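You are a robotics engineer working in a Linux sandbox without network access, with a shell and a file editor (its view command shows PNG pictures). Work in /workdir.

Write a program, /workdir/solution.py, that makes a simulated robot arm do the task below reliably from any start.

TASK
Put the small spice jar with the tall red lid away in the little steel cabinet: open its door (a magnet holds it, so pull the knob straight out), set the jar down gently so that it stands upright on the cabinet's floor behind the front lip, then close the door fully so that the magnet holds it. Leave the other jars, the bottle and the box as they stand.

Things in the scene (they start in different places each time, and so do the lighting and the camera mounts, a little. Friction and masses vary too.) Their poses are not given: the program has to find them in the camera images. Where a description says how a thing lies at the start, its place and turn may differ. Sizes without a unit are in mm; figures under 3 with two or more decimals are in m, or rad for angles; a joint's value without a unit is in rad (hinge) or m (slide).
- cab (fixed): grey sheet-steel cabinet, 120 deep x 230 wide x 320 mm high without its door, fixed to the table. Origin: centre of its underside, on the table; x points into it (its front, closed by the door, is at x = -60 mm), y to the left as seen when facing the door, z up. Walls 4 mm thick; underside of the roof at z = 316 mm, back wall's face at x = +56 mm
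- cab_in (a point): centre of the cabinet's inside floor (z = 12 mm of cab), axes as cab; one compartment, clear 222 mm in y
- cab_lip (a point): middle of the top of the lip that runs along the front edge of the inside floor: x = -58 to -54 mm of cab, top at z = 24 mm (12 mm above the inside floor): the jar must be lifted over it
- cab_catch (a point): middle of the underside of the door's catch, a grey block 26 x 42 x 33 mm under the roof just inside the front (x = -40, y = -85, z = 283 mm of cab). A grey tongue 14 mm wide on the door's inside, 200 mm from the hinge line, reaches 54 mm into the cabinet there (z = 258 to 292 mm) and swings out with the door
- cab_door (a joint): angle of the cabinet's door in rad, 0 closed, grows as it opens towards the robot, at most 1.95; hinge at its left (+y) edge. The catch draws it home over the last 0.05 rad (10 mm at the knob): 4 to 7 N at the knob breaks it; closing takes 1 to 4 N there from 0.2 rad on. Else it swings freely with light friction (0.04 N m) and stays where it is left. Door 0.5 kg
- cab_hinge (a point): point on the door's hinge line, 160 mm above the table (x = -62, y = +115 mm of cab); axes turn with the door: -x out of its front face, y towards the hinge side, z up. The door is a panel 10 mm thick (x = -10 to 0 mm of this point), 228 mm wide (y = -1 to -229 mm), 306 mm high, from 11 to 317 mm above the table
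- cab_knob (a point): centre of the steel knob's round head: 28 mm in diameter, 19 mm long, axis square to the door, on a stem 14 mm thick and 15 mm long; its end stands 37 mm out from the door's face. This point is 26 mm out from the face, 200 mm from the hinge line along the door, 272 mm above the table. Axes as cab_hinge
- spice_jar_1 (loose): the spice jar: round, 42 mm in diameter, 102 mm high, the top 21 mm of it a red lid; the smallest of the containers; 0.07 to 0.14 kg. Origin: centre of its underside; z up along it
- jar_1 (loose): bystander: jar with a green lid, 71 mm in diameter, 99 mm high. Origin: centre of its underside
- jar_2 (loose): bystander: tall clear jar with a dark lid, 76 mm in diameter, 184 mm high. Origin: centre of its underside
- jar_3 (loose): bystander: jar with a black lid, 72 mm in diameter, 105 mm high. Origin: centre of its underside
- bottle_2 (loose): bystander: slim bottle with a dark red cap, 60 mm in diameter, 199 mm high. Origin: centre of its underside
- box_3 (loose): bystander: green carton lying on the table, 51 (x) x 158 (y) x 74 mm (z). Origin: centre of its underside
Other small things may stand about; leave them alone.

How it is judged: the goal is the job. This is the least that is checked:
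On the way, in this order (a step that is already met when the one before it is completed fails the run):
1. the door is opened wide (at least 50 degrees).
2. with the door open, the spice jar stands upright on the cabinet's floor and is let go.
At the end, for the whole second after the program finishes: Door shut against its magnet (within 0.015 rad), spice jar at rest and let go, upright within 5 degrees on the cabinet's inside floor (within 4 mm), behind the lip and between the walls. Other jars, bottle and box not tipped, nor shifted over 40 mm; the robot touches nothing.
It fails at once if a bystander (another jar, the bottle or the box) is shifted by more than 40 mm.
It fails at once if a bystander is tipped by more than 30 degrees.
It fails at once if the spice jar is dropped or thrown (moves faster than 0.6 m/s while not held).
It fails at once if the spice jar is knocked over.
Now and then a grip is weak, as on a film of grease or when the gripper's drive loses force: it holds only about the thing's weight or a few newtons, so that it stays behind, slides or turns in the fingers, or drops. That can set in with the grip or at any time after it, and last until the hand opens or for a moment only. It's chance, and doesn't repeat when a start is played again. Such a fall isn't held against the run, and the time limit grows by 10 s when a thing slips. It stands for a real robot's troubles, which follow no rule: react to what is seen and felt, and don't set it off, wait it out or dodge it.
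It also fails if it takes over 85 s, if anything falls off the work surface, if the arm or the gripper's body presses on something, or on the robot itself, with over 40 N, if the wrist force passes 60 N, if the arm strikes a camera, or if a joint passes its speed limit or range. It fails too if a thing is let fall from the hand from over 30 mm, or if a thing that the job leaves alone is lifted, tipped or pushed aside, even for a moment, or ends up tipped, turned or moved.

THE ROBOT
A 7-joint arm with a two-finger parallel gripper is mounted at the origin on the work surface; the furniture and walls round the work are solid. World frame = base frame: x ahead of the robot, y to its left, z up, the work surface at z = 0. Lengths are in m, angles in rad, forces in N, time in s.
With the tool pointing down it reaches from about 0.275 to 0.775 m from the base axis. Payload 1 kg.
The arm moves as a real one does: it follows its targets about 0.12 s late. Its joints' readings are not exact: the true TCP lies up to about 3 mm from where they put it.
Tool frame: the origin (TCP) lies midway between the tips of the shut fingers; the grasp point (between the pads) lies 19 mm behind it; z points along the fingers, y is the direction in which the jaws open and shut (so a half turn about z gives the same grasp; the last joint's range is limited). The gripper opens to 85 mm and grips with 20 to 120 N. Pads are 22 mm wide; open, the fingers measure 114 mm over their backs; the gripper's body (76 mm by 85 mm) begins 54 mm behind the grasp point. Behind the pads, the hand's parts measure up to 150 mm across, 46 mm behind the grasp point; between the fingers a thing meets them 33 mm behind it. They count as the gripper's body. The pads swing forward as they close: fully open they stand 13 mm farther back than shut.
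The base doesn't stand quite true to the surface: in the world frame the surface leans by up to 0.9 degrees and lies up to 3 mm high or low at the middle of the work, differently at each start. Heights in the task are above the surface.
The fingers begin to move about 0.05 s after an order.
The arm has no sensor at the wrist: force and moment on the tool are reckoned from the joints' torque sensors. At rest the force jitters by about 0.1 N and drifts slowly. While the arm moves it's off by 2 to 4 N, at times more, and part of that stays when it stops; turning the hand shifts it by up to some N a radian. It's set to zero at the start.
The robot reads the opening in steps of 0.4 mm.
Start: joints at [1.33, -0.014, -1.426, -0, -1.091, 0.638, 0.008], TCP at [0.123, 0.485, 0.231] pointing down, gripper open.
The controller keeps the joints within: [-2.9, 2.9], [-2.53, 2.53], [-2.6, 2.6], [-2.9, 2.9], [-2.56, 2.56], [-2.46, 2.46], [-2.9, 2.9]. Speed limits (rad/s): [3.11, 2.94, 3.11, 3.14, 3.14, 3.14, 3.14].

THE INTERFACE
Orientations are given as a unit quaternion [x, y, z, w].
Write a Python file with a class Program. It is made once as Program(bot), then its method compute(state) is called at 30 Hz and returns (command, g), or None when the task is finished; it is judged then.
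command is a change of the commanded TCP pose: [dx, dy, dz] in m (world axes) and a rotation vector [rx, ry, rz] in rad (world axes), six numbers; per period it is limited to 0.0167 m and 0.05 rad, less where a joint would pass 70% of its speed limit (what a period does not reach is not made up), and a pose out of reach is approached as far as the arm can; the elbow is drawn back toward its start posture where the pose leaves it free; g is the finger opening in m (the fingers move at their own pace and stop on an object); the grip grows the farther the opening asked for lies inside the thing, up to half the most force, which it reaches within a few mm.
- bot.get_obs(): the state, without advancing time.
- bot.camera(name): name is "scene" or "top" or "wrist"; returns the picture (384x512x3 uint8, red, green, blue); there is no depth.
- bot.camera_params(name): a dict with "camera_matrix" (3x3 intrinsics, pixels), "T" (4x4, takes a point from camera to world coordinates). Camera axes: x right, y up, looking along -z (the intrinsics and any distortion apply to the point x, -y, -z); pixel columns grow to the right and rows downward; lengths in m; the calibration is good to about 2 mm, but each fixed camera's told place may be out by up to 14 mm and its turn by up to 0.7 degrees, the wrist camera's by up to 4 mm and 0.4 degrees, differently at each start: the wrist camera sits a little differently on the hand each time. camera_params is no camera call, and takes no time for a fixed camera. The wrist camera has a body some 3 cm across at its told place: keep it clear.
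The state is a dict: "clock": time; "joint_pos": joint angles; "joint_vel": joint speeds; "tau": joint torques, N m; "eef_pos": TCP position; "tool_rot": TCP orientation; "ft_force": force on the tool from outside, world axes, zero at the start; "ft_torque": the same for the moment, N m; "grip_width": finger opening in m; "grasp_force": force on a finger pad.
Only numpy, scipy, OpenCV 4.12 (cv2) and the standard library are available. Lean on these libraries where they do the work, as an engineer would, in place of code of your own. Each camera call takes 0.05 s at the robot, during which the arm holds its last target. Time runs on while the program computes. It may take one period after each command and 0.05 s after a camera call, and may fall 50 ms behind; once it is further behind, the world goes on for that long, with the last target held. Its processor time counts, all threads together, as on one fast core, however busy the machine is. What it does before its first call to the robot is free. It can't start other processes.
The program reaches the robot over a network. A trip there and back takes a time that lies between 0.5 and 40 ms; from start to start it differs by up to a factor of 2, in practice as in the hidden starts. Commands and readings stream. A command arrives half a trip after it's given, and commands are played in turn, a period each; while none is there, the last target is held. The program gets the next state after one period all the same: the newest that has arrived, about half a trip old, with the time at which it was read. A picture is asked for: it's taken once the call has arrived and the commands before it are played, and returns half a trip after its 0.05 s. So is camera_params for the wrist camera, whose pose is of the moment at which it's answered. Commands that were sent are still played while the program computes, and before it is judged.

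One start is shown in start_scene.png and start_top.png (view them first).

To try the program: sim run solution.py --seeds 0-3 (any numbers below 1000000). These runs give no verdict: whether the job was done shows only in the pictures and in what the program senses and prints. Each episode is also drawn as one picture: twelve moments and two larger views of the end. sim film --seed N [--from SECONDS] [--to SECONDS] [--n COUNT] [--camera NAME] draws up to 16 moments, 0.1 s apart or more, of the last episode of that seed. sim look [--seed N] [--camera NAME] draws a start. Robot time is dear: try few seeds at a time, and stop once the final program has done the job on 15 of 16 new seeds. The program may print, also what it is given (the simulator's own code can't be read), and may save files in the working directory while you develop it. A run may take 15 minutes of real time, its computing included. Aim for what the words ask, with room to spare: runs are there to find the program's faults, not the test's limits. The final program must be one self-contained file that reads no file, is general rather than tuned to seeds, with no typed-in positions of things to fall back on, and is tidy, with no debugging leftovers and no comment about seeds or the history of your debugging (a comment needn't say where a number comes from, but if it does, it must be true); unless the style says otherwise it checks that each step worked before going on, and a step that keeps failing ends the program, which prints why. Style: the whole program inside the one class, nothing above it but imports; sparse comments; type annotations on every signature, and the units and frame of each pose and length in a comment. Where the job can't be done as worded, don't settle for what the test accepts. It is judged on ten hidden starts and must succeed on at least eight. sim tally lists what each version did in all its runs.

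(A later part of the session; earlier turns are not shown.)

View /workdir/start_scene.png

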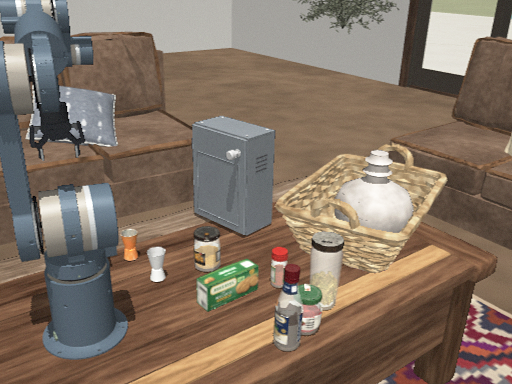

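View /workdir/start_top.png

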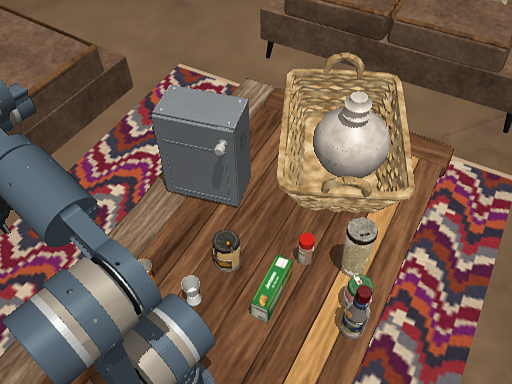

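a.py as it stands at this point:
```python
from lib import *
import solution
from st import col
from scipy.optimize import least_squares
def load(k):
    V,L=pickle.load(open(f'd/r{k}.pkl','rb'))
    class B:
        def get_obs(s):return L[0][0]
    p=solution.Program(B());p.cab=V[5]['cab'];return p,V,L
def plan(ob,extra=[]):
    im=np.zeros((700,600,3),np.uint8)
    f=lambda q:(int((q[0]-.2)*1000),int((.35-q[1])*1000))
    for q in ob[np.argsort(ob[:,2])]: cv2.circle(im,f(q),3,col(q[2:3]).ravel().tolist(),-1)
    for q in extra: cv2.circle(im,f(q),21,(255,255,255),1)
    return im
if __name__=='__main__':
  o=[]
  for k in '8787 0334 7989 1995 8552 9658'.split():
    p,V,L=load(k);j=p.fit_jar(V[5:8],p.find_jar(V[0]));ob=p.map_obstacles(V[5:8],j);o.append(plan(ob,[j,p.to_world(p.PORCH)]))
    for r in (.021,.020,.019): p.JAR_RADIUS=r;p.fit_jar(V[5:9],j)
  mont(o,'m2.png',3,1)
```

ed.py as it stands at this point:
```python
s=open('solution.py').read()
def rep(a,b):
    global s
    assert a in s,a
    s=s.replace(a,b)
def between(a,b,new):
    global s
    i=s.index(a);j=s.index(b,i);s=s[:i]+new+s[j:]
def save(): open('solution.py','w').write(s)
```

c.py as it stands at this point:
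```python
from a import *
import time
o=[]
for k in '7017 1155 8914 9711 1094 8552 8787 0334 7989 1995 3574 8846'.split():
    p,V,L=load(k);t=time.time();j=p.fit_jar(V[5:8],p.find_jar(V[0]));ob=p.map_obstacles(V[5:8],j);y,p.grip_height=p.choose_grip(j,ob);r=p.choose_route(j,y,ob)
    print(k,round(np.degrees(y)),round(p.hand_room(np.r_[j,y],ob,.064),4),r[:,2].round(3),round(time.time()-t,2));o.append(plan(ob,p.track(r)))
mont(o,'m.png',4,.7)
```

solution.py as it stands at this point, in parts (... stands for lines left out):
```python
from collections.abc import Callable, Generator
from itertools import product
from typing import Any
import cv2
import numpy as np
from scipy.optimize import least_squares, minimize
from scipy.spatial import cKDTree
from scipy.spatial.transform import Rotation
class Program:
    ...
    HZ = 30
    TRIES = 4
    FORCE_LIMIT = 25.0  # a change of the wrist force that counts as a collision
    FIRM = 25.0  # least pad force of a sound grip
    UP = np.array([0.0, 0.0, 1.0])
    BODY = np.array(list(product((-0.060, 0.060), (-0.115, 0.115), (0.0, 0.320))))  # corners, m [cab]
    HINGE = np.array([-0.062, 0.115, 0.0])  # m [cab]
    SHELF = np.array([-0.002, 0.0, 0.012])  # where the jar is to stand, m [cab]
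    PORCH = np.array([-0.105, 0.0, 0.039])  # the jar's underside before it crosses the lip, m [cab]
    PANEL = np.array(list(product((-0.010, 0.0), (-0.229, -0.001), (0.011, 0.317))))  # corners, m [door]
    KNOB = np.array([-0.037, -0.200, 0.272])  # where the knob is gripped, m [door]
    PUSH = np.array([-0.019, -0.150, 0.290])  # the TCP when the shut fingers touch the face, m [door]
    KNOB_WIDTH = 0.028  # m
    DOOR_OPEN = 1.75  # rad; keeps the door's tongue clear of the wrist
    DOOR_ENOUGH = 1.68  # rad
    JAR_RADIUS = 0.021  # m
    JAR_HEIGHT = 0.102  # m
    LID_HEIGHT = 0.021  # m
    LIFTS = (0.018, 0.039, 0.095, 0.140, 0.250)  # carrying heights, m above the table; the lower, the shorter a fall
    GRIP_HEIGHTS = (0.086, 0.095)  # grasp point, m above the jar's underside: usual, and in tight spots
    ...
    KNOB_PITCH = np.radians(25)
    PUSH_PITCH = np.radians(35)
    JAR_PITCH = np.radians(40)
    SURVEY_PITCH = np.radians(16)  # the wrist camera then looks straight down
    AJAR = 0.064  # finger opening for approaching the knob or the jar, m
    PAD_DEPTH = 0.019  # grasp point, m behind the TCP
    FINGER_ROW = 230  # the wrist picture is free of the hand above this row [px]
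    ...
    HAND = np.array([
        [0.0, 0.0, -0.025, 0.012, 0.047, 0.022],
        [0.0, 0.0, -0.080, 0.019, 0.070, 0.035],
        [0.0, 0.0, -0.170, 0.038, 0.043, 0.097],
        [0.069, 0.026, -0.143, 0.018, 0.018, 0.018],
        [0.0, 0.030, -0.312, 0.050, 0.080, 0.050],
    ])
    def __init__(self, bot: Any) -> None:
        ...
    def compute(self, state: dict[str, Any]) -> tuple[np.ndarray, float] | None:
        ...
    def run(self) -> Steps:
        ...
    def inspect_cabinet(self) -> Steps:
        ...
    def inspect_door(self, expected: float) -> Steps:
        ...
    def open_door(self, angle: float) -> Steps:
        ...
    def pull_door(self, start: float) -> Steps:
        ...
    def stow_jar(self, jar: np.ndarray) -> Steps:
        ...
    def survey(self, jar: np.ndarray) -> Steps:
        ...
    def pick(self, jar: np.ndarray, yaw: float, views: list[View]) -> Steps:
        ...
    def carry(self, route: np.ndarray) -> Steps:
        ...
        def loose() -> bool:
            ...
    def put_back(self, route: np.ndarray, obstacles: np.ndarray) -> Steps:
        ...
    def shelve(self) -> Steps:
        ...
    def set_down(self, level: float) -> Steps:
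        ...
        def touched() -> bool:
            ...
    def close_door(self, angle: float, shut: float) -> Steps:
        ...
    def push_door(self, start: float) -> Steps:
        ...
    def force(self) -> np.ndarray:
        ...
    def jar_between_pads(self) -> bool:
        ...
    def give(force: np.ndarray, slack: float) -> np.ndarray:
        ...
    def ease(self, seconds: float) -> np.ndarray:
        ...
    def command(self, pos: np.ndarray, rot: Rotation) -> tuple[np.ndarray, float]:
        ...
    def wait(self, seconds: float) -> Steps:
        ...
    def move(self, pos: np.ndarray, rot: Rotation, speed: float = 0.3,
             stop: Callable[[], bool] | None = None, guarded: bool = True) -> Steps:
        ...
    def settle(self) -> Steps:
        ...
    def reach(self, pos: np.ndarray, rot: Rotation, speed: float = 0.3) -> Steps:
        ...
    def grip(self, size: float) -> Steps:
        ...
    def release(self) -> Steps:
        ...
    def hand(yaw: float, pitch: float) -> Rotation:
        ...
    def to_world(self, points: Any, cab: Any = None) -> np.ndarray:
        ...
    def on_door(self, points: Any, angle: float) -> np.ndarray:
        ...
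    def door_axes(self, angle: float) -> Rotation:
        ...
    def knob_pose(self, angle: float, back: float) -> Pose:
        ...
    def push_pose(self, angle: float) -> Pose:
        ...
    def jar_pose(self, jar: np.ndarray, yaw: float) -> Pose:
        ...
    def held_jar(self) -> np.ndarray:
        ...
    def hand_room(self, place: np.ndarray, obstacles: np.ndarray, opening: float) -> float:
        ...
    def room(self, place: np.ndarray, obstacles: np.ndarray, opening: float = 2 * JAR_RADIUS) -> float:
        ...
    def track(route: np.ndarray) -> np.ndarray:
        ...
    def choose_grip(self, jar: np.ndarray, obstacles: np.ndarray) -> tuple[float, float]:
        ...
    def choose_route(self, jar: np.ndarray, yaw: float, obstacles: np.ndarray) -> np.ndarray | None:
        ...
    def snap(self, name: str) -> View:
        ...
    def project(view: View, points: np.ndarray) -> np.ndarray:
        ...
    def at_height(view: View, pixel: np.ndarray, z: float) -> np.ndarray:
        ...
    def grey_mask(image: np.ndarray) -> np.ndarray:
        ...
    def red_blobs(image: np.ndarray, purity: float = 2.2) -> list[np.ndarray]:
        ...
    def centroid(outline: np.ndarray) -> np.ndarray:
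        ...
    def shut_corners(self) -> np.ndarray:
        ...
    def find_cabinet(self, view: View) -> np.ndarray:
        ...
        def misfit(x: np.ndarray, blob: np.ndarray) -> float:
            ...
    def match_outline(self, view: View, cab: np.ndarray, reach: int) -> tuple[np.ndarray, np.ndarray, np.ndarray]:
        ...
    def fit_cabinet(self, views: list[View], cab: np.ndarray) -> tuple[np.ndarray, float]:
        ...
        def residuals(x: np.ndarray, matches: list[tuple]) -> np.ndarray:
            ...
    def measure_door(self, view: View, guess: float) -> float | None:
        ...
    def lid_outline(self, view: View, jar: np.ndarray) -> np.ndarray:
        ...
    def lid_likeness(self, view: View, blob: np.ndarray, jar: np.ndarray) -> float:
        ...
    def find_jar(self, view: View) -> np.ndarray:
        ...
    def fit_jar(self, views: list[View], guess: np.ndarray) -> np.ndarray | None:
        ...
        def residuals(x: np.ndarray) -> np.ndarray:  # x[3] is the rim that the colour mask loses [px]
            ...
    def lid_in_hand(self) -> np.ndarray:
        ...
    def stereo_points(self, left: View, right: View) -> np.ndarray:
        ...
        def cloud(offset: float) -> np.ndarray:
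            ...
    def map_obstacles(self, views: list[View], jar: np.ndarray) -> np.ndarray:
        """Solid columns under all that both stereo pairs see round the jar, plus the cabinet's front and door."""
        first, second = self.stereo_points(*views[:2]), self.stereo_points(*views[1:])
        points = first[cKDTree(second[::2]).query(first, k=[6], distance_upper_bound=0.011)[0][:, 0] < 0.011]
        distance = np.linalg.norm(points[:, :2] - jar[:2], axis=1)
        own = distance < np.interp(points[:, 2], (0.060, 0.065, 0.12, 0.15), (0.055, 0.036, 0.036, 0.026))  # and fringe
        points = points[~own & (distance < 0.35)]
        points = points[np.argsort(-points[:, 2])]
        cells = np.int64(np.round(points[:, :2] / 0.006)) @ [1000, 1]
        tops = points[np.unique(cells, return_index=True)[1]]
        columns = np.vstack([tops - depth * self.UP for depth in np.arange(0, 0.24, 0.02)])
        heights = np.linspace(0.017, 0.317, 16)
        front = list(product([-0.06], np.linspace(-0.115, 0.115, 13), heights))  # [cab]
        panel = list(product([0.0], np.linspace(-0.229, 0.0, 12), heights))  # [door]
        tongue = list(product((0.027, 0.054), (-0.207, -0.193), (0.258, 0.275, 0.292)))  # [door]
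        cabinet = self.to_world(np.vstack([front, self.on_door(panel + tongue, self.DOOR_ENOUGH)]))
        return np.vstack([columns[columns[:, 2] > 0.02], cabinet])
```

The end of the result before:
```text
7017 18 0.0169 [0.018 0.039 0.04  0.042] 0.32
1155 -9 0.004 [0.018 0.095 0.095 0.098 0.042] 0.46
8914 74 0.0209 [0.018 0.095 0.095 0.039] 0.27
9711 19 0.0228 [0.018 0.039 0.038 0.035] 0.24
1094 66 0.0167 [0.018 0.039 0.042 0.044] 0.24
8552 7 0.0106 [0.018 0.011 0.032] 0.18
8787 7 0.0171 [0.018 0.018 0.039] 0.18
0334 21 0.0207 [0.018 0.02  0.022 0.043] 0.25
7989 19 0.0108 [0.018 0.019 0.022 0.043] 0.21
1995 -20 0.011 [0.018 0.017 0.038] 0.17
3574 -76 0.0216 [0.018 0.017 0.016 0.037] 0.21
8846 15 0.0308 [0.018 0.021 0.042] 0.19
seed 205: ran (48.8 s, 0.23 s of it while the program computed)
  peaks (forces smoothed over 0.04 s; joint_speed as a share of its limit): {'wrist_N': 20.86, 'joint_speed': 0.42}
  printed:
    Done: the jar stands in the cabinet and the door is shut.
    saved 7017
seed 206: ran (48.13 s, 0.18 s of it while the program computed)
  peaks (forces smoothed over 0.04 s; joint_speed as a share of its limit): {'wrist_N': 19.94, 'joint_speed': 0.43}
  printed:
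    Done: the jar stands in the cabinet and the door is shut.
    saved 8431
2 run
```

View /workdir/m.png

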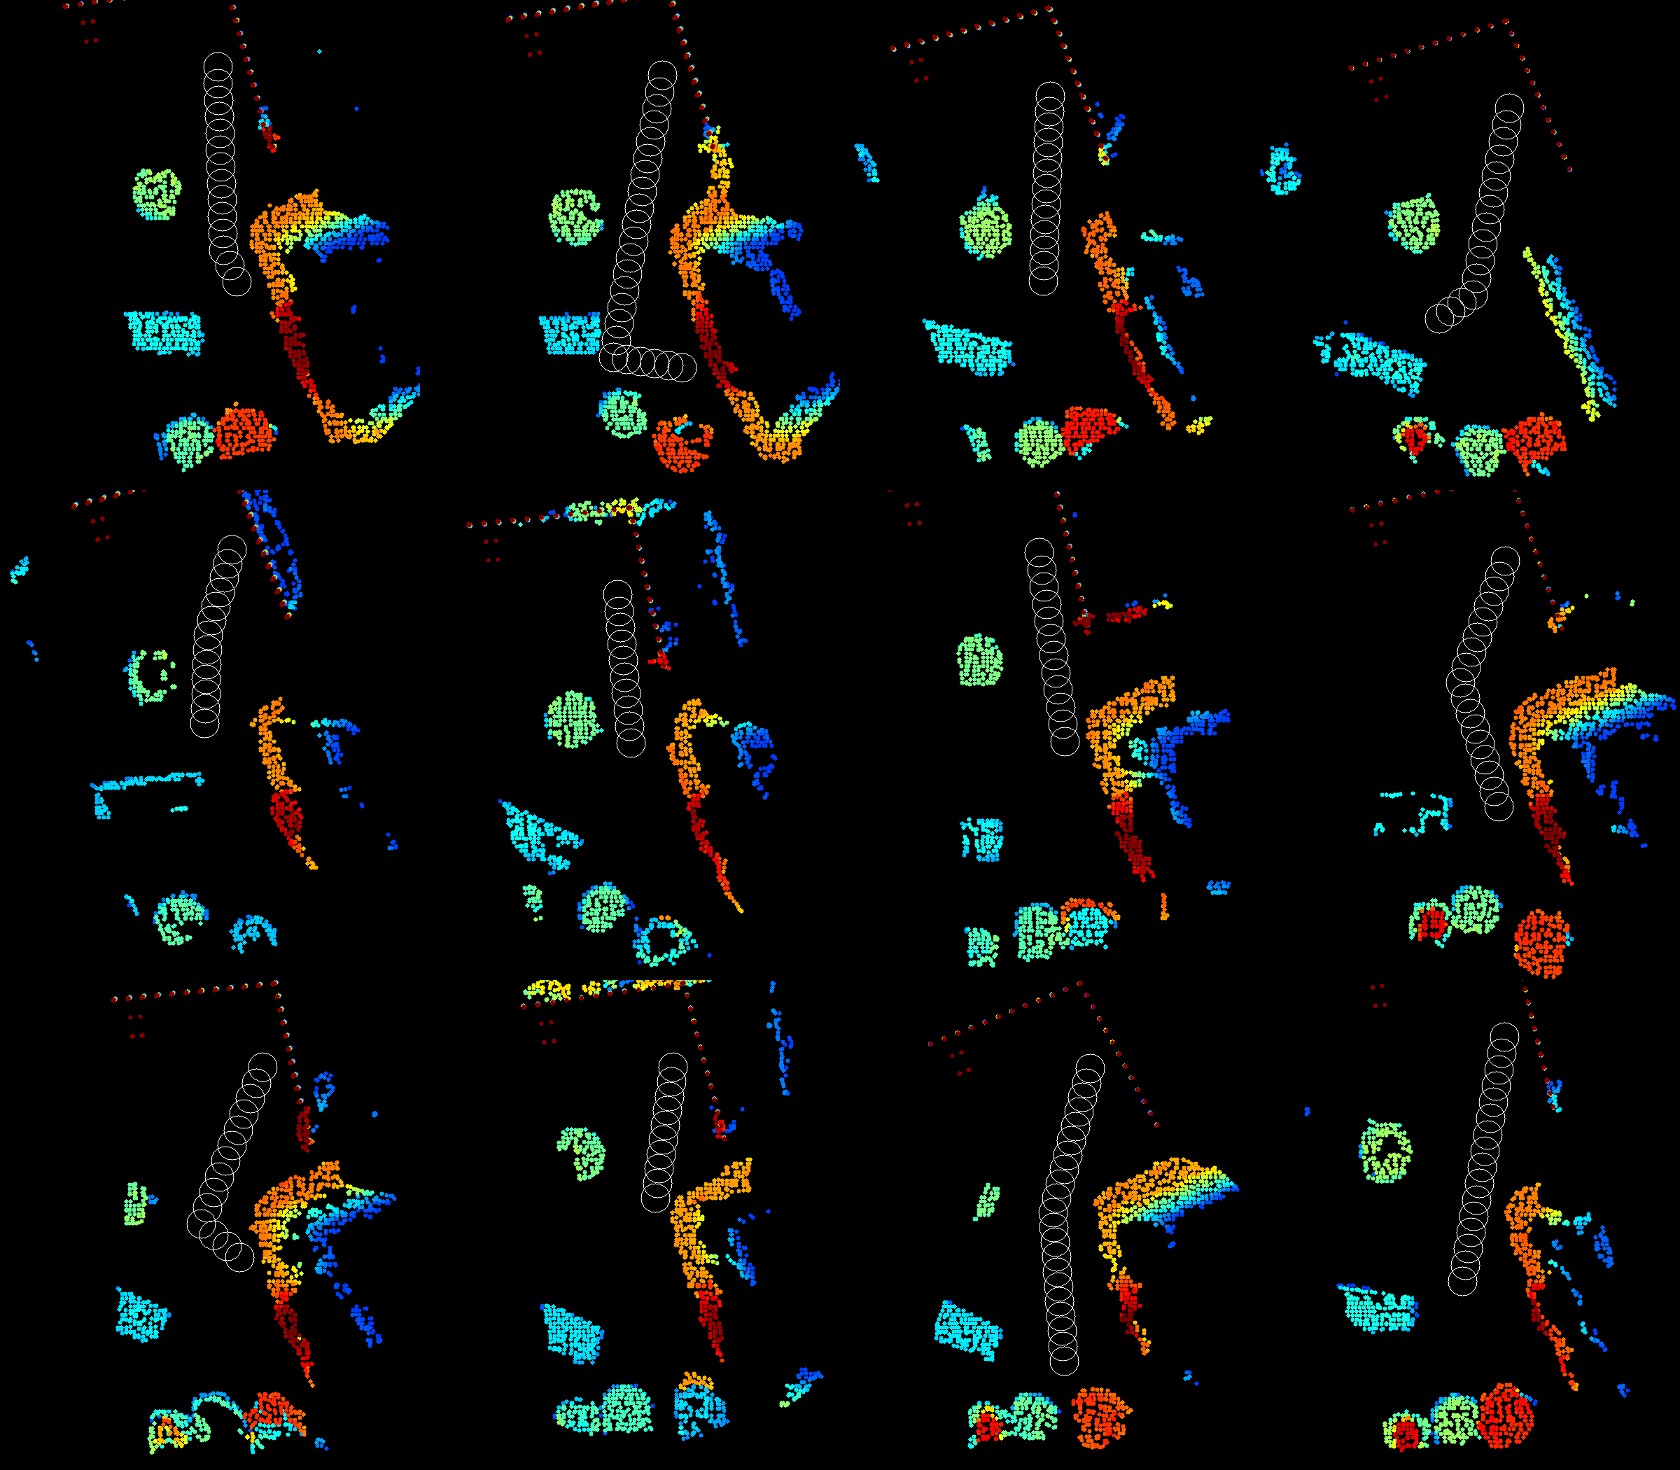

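```bash
cd /workdir; cat > c.py <<'E'
from a import *
o=[]
for k in '1094 0334 7989'.split():
    p,V,L=load(k)
    o+=[plan(p.stereo_points(V[5],V[6])[::5])[150:],plan(p.stereo_points(V[6],V[7])[::5])[150:],cv2.resize(V[6]['image'][...,::-1],(600,550))]
mont(o,'m.png',3,.9)
E
python3 c.py
```

View /workdir/m.png

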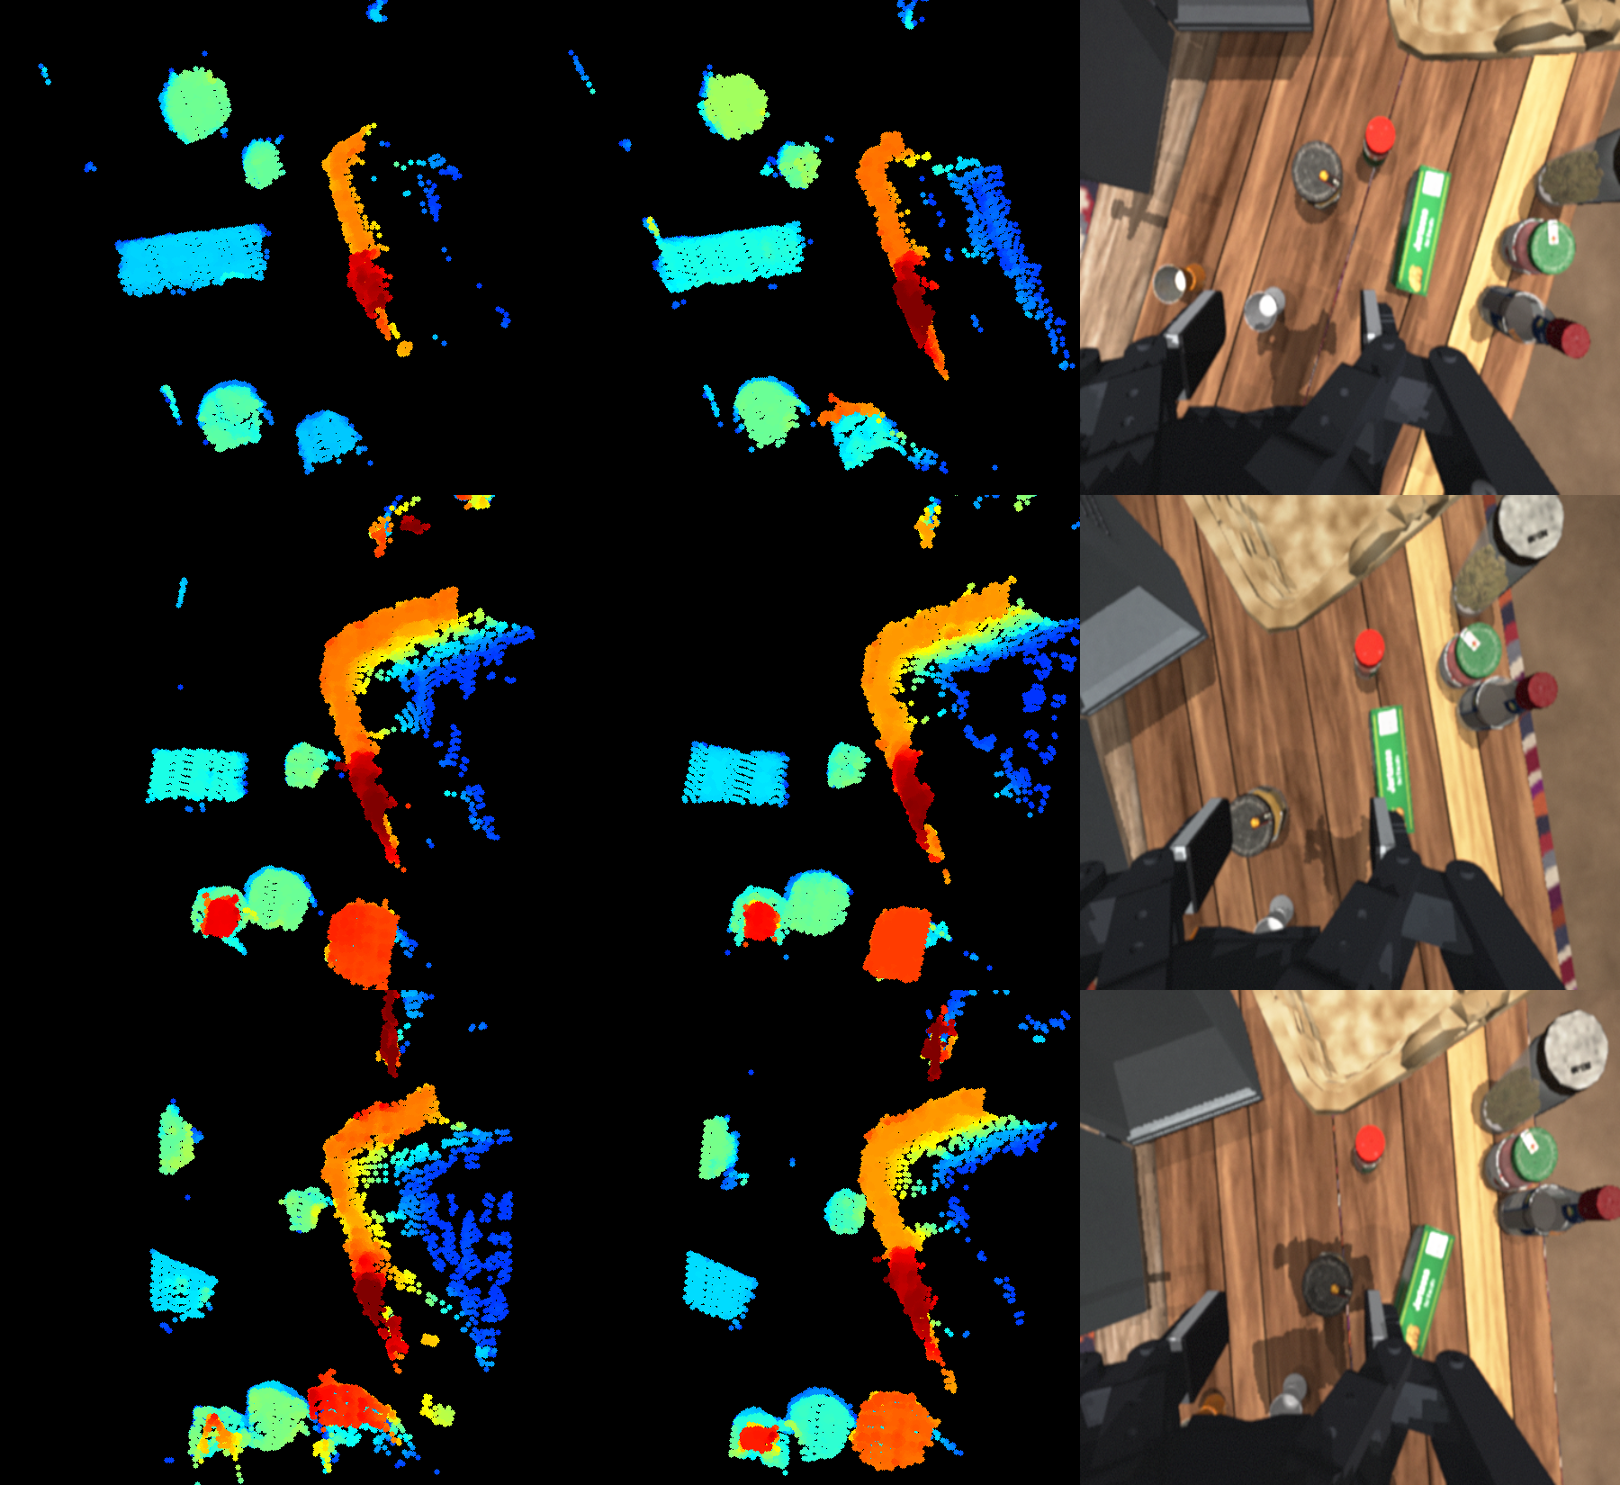

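```bash
cd /workdir; python3 - <<'E'
from ed import *
between("        first, second = self.stereo","        distance = np.linalg.norm(points",'''        first, second = self.stereo_points(*views[:2]), self.stereo_points(*views[1:])
        weights = [1.0, 1.0, 0.35]  # stereo is coarser in height
        gaps, partners = cKDTree(second * weights).query(first * weights, k=[12], distance_upper_bound=0.009)
        both = np.isfinite(gaps[:, 0])
        points = first[both]
        points[:, 2] = (points[:, 2] + second[partners[both, 0], 2]) / 2
''')
save()
E
cat > c.py <<'E'
from a import *
import time
o=[]
for k in '7017 1155 8914 9711 1094 8552 8787 0334 7989 1995 3574 8846'.split():
    p,V,L=load(k);t=time.time();j=p.fit_jar(V[5:8],p.find_jar(V[0]));ob=p.map_obstacles(V[5:8],j);y,p.grip_height=p.choose_grip(j,ob);r=p.choose_route(j,y,ob)
    print(k,round(np.degrees(y)),round(p.hand_room(np.r_[j,y],ob,.064),4),r[:,2].round(3),round(time.time()-t,2));o.append(plan(ob,p.track(r)))
mont(o,'m.png',4,.7)
E
python3 c.py
```

View /workdir/m.png

```text
Traceback (most recent call last):
  File "/workdir/c.py", line 6, in <module>
    print(k,round(np.degrees(y)),round(p.hand_room(np.r_[j,y],ob,.064),4),r[:,2].round(3),round(time.time()-t,2));o.append(plan(ob,p.track(r)))
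                                                                          ~^^^^^
TypeError: 'NoneType' object is not subscriptable
```

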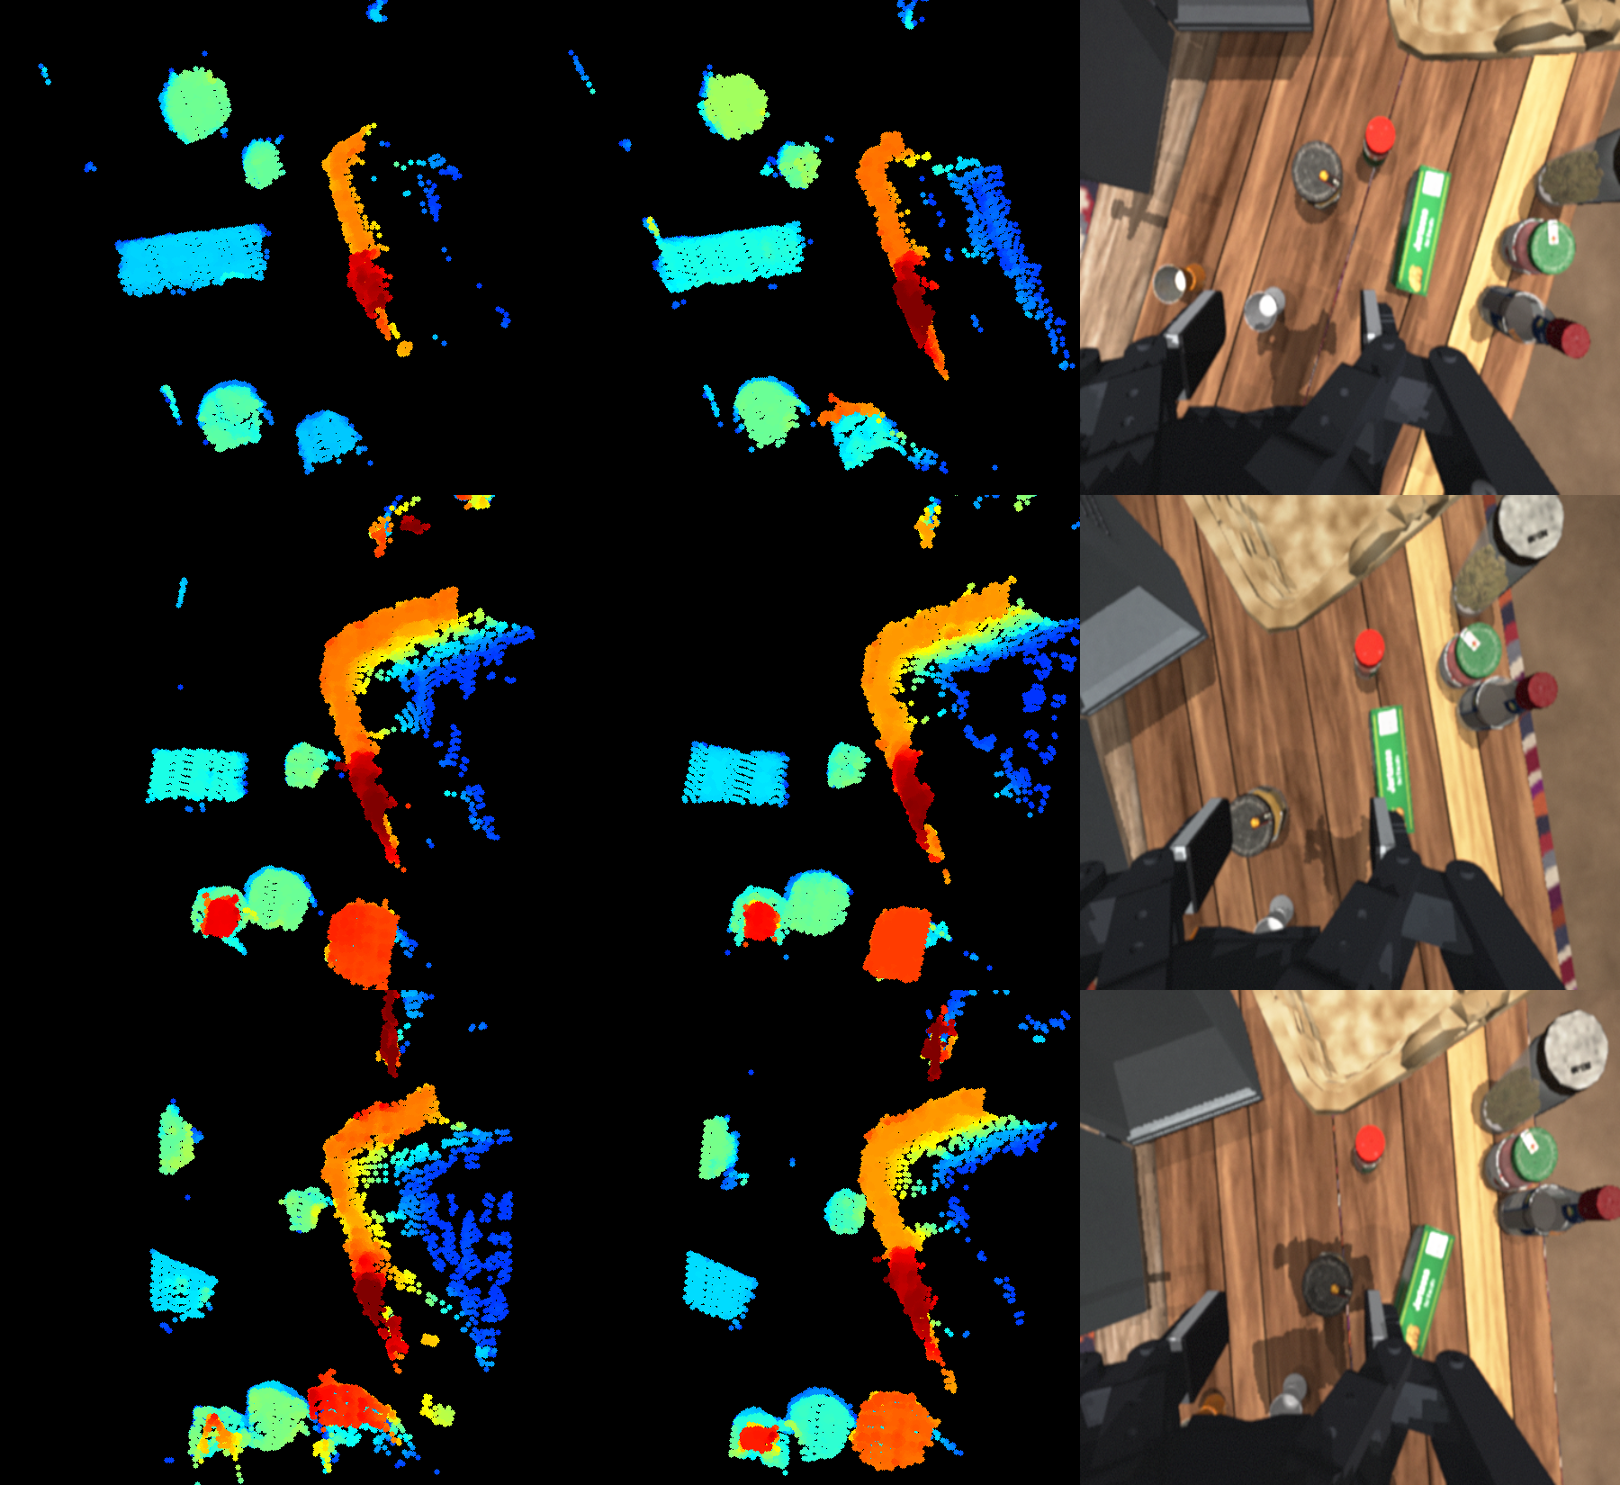

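```bash
cd /workdir; cat > c2.py <<'E'
from a import *
p,V,L=load('7017');j=p.fit_jar(V[5:8],p.find_jar(V[0]));ob=p.map_obstacles(V[5:8],j)
d=np.linalg.norm(ob[:,:2]-j[:2],axis=1);print(j,np.c_[ob,d][(d<.036)&(ob[:,2]>.11)])
E
python3 c2.py
```

```text
[ 0.5384 -0.0521  0.0001] []
```

```bash
cd /workdir; cat >> c2.py <<'E'
y,p.grip_height=p.choose_grip(j,ob);print(np.degrees(y),p.hand_room(np.r_[j,y],ob,.064),p.room(np.r_[j,y],ob))
e=np.r_[p.to_world(p.PORCH),p.cab[3]];print(p.room(e,ob))
cv2.imwrite('m.png',plan(ob,[j,e]))
E
python3 c2.py
```

View /workdir/m.png

```text
[ 0.5384 -0.0521  0.0001] []
26.477329731158417 -0.004042907170837223 -0.004042907170837223
0.020526072394024025
```

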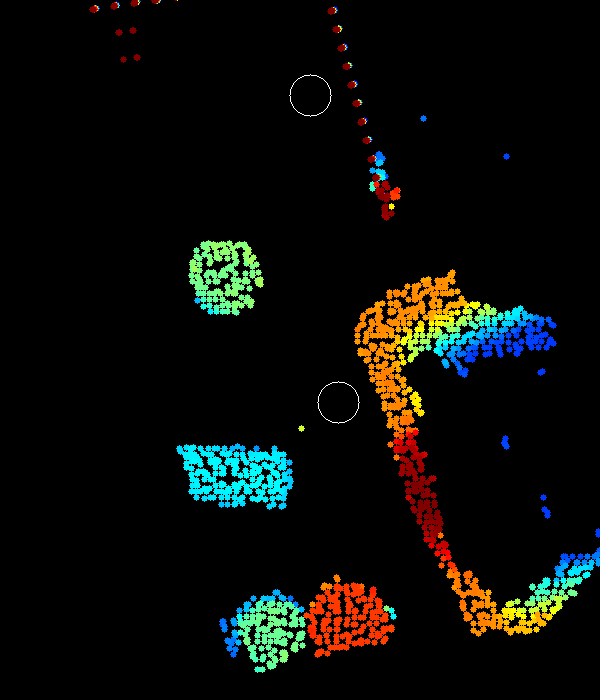

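```bash
cd /workdir; python3 - <<'E'
from ed import *
rep("""        columns = np.vstack([tops -""","""        tops = tops[cKDTree(tops * weights).query_ball_point(tops * weights, 0.014, return_length=True) > 5]  # no specks
        columns = np.vstack([tops -""")
save()
E
python3 c.py;  awk 'length>120' solution.py
```

View /workdir/m.png

```text
7017 18 0.017 [0.018 0.039 0.04  0.042] 0.35
1155 -1 0.0022 [0.018 0.095 0.097 0.098 0.042] 0.41
8914 74 0.021 [0.018 0.095 0.095 0.039] 0.29
9711 27 0.0262 [0.018 0.039 0.038 0.035] 0.26
1094 74 0.0149 [0.018 0.095 0.1   0.044] 0.24
8552 7 0.0094 [0.018 0.011 0.032] 0.22
8787 15 0.0142 [0.018 0.039 0.039 0.039] 0.27
0334 21 0.0212 [0.018 0.02  0.022 0.043] 0.26
7989 19 0.0083 [0.018 0.019 0.022 0.043] 0.27
1995 -20 0.0118 [0.018 0.017 0.038] 0.2
3574 -68 0.0204 [0.018 0.017 0.016 0.037] 0.25
8846 15 0.0343 [0.018 0.021 0.042] 0.21
        tops = tops[cKDTree(tops * weights).query_ball_point(tops * weights, 0.014, return_length=True) > 5]  # no specks
```

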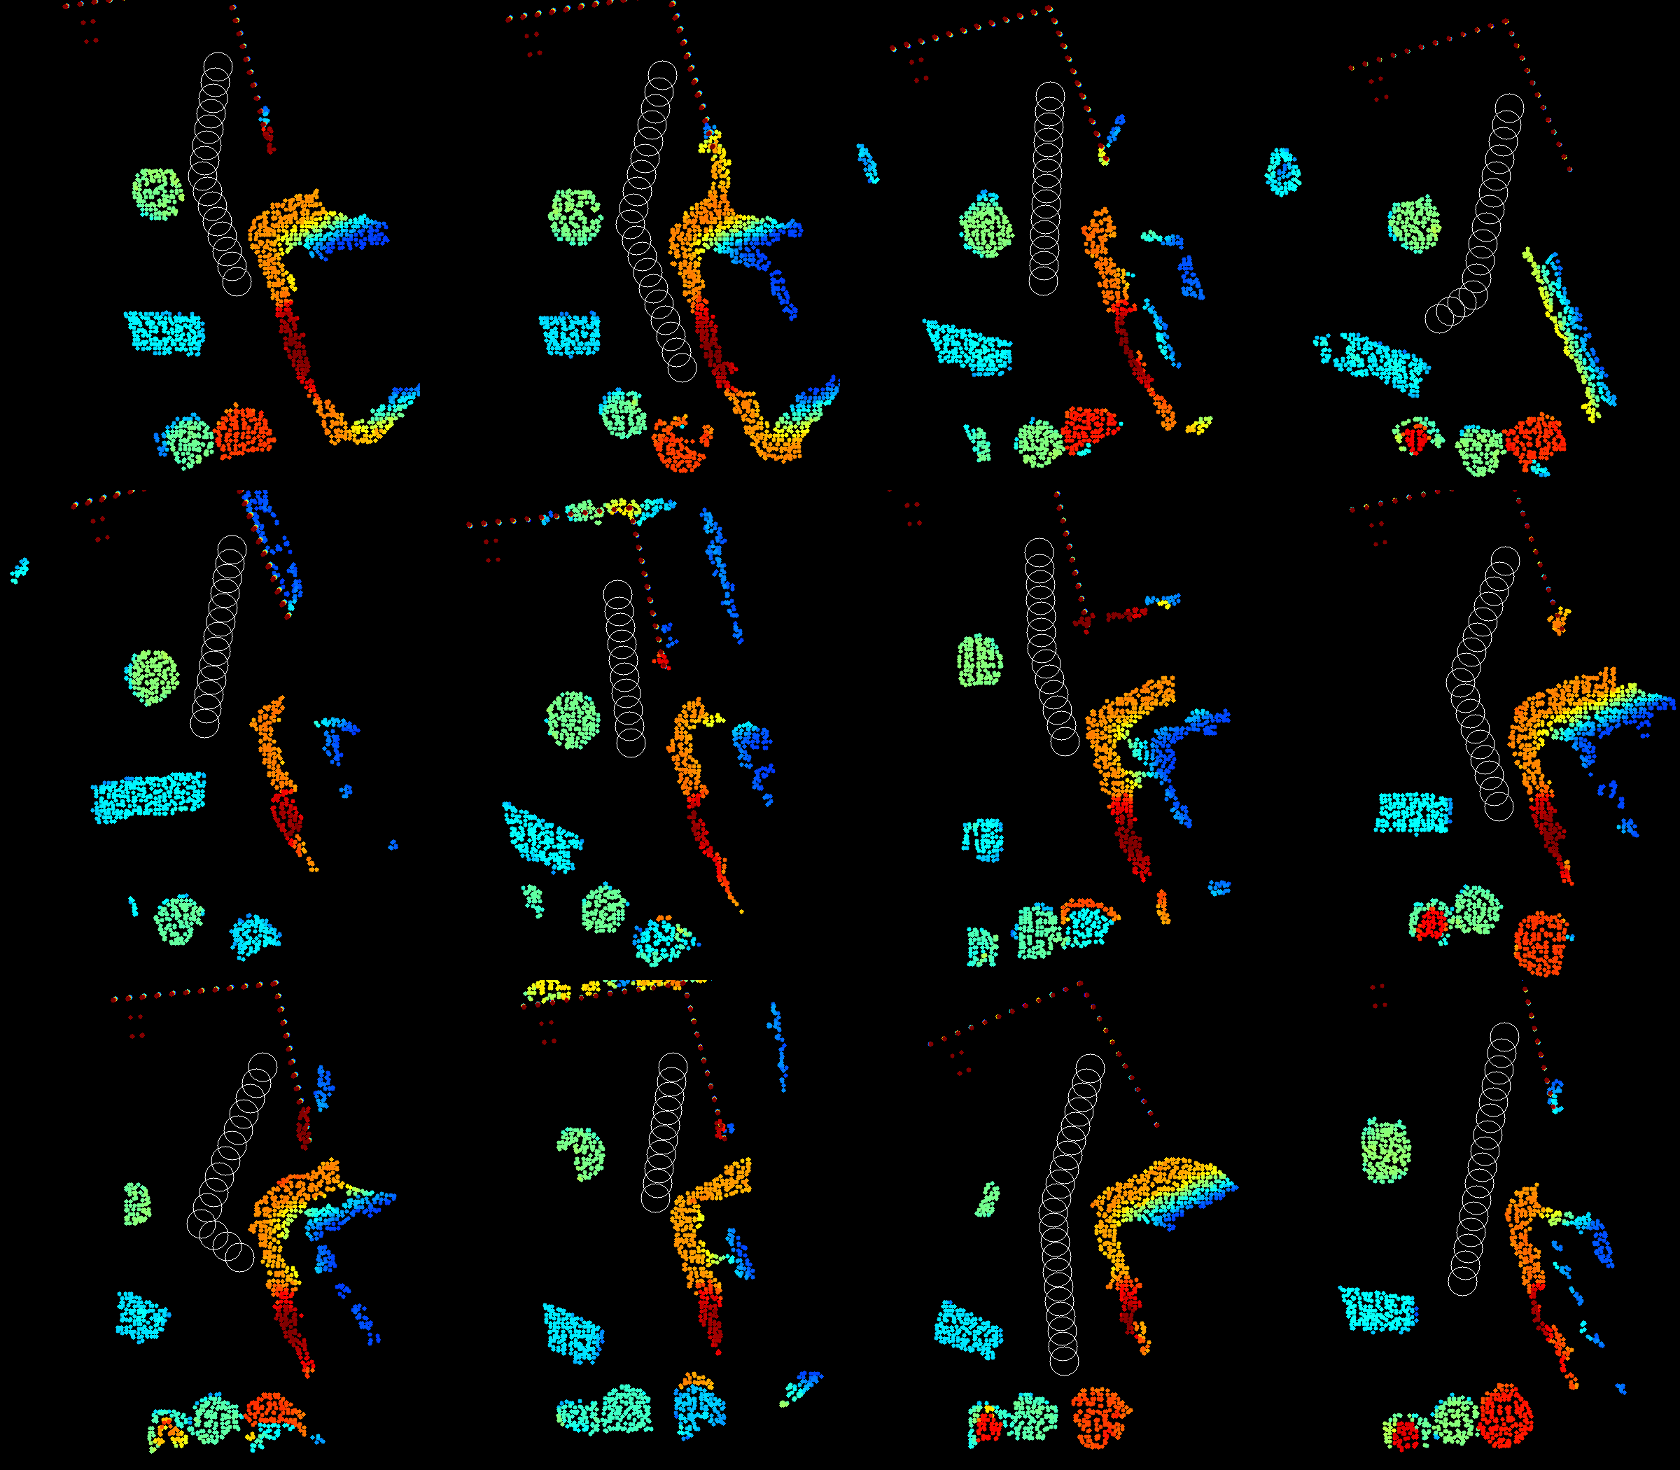

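```bash
cd /workdir; python3 - <<'E'
from ed import *
rep("""        tops = tops[cKDTree(tops * weights).query_ball_point(tops * weights, 0.014, return_length=True) > 5]  # no specks
""","""        neighbours = cKDTree(tops * weights).query_ball_point(tops * weights, 0.014, return_length=True)
        tops = tops[neighbours > 5]
""")
save()
E
md5sum solution.py; sim run solution.py --seeds 300-307 | tee r1.txt | grep -v -e drawn -e printed:
```

```text
31556e298c9b84d26cdf34ff1c10bb0c  solution.py
seed 300: ran (48.16 s, 0.16 s of it while the program computed)
  peaks (forces smoothed over 0.04 s; joint_speed as a share of its limit): {'wrist_N': 23.55, 'joint_speed': 0.49}
    Done: the jar stands in the cabinet and the door is shut.
seed 301: ran (47.76 s, 0.16 s of it while the program computed)
  peaks (forces smoothed over 0.04 s; joint_speed as a share of its limit): {'wrist_N': 22.5, 'joint_speed': 0.57}
    Done: the jar stands in the cabinet and the door is shut.
seed 302: ran (47.27 s, 0.12 s of it while the program computed)
  peaks (forces smoothed over 0.04 s; joint_speed as a share of its limit): {'wrist_N': 22.37, 'joint_speed': 0.4}
    Done: the jar stands in the cabinet and the door is shut.
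seed 303: ran (48.55 s, 0.16 s of it while the program computed)
  peaks (forces smoothed over 0.04 s; joint_speed as a share of its limit): {'wrist_N': 25.94, 'joint_speed': 0.43}
    Done: the jar stands in the cabinet and the door is shut.
seed 304: ran (67.85 s, 0.53 s of it while the program computed)
  peaks (forces smoothed over 0.04 s; joint_speed as a share of its limit): {'wrist_N': 21.53, 'joint_speed': 0.53}
    The jar is not firmly in the hand; putting it down to grip it again.
    The jar is not firmly in the hand; putting it down to grip it again.
    Done: the jar stands in the cabinet and the door is shut.
seed 305: ran (46.71 s, 0.15 s of it while the program computed)
  peaks (forces smoothed over 0.04 s; joint_speed as a share of its limit): {'wrist_N': 22.58, 'joint_speed': 0.39}
    Done: the jar stands in the cabinet and the door is shut.
seed 306: ran (47.52 s, 0.17 s of it while the program computed)
  peaks (forces smoothed over 0.04 s; joint_speed as a share of its limit): {'wrist_N': 17.75, 'joint_speed': 0.5}
    Done: the jar stands in the cabinet and the door is shut.
seed 307: ran (48.15 s, 0.17 s of it while the program computed)
  peaks (forces smoothed over 0.04 s; joint_speed as a share of its limit): {'wrist_N': 25.43, 'joint_speed': 0.57}
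    Done: the jar stands in the cabinet and the door is shut.
8 run
```

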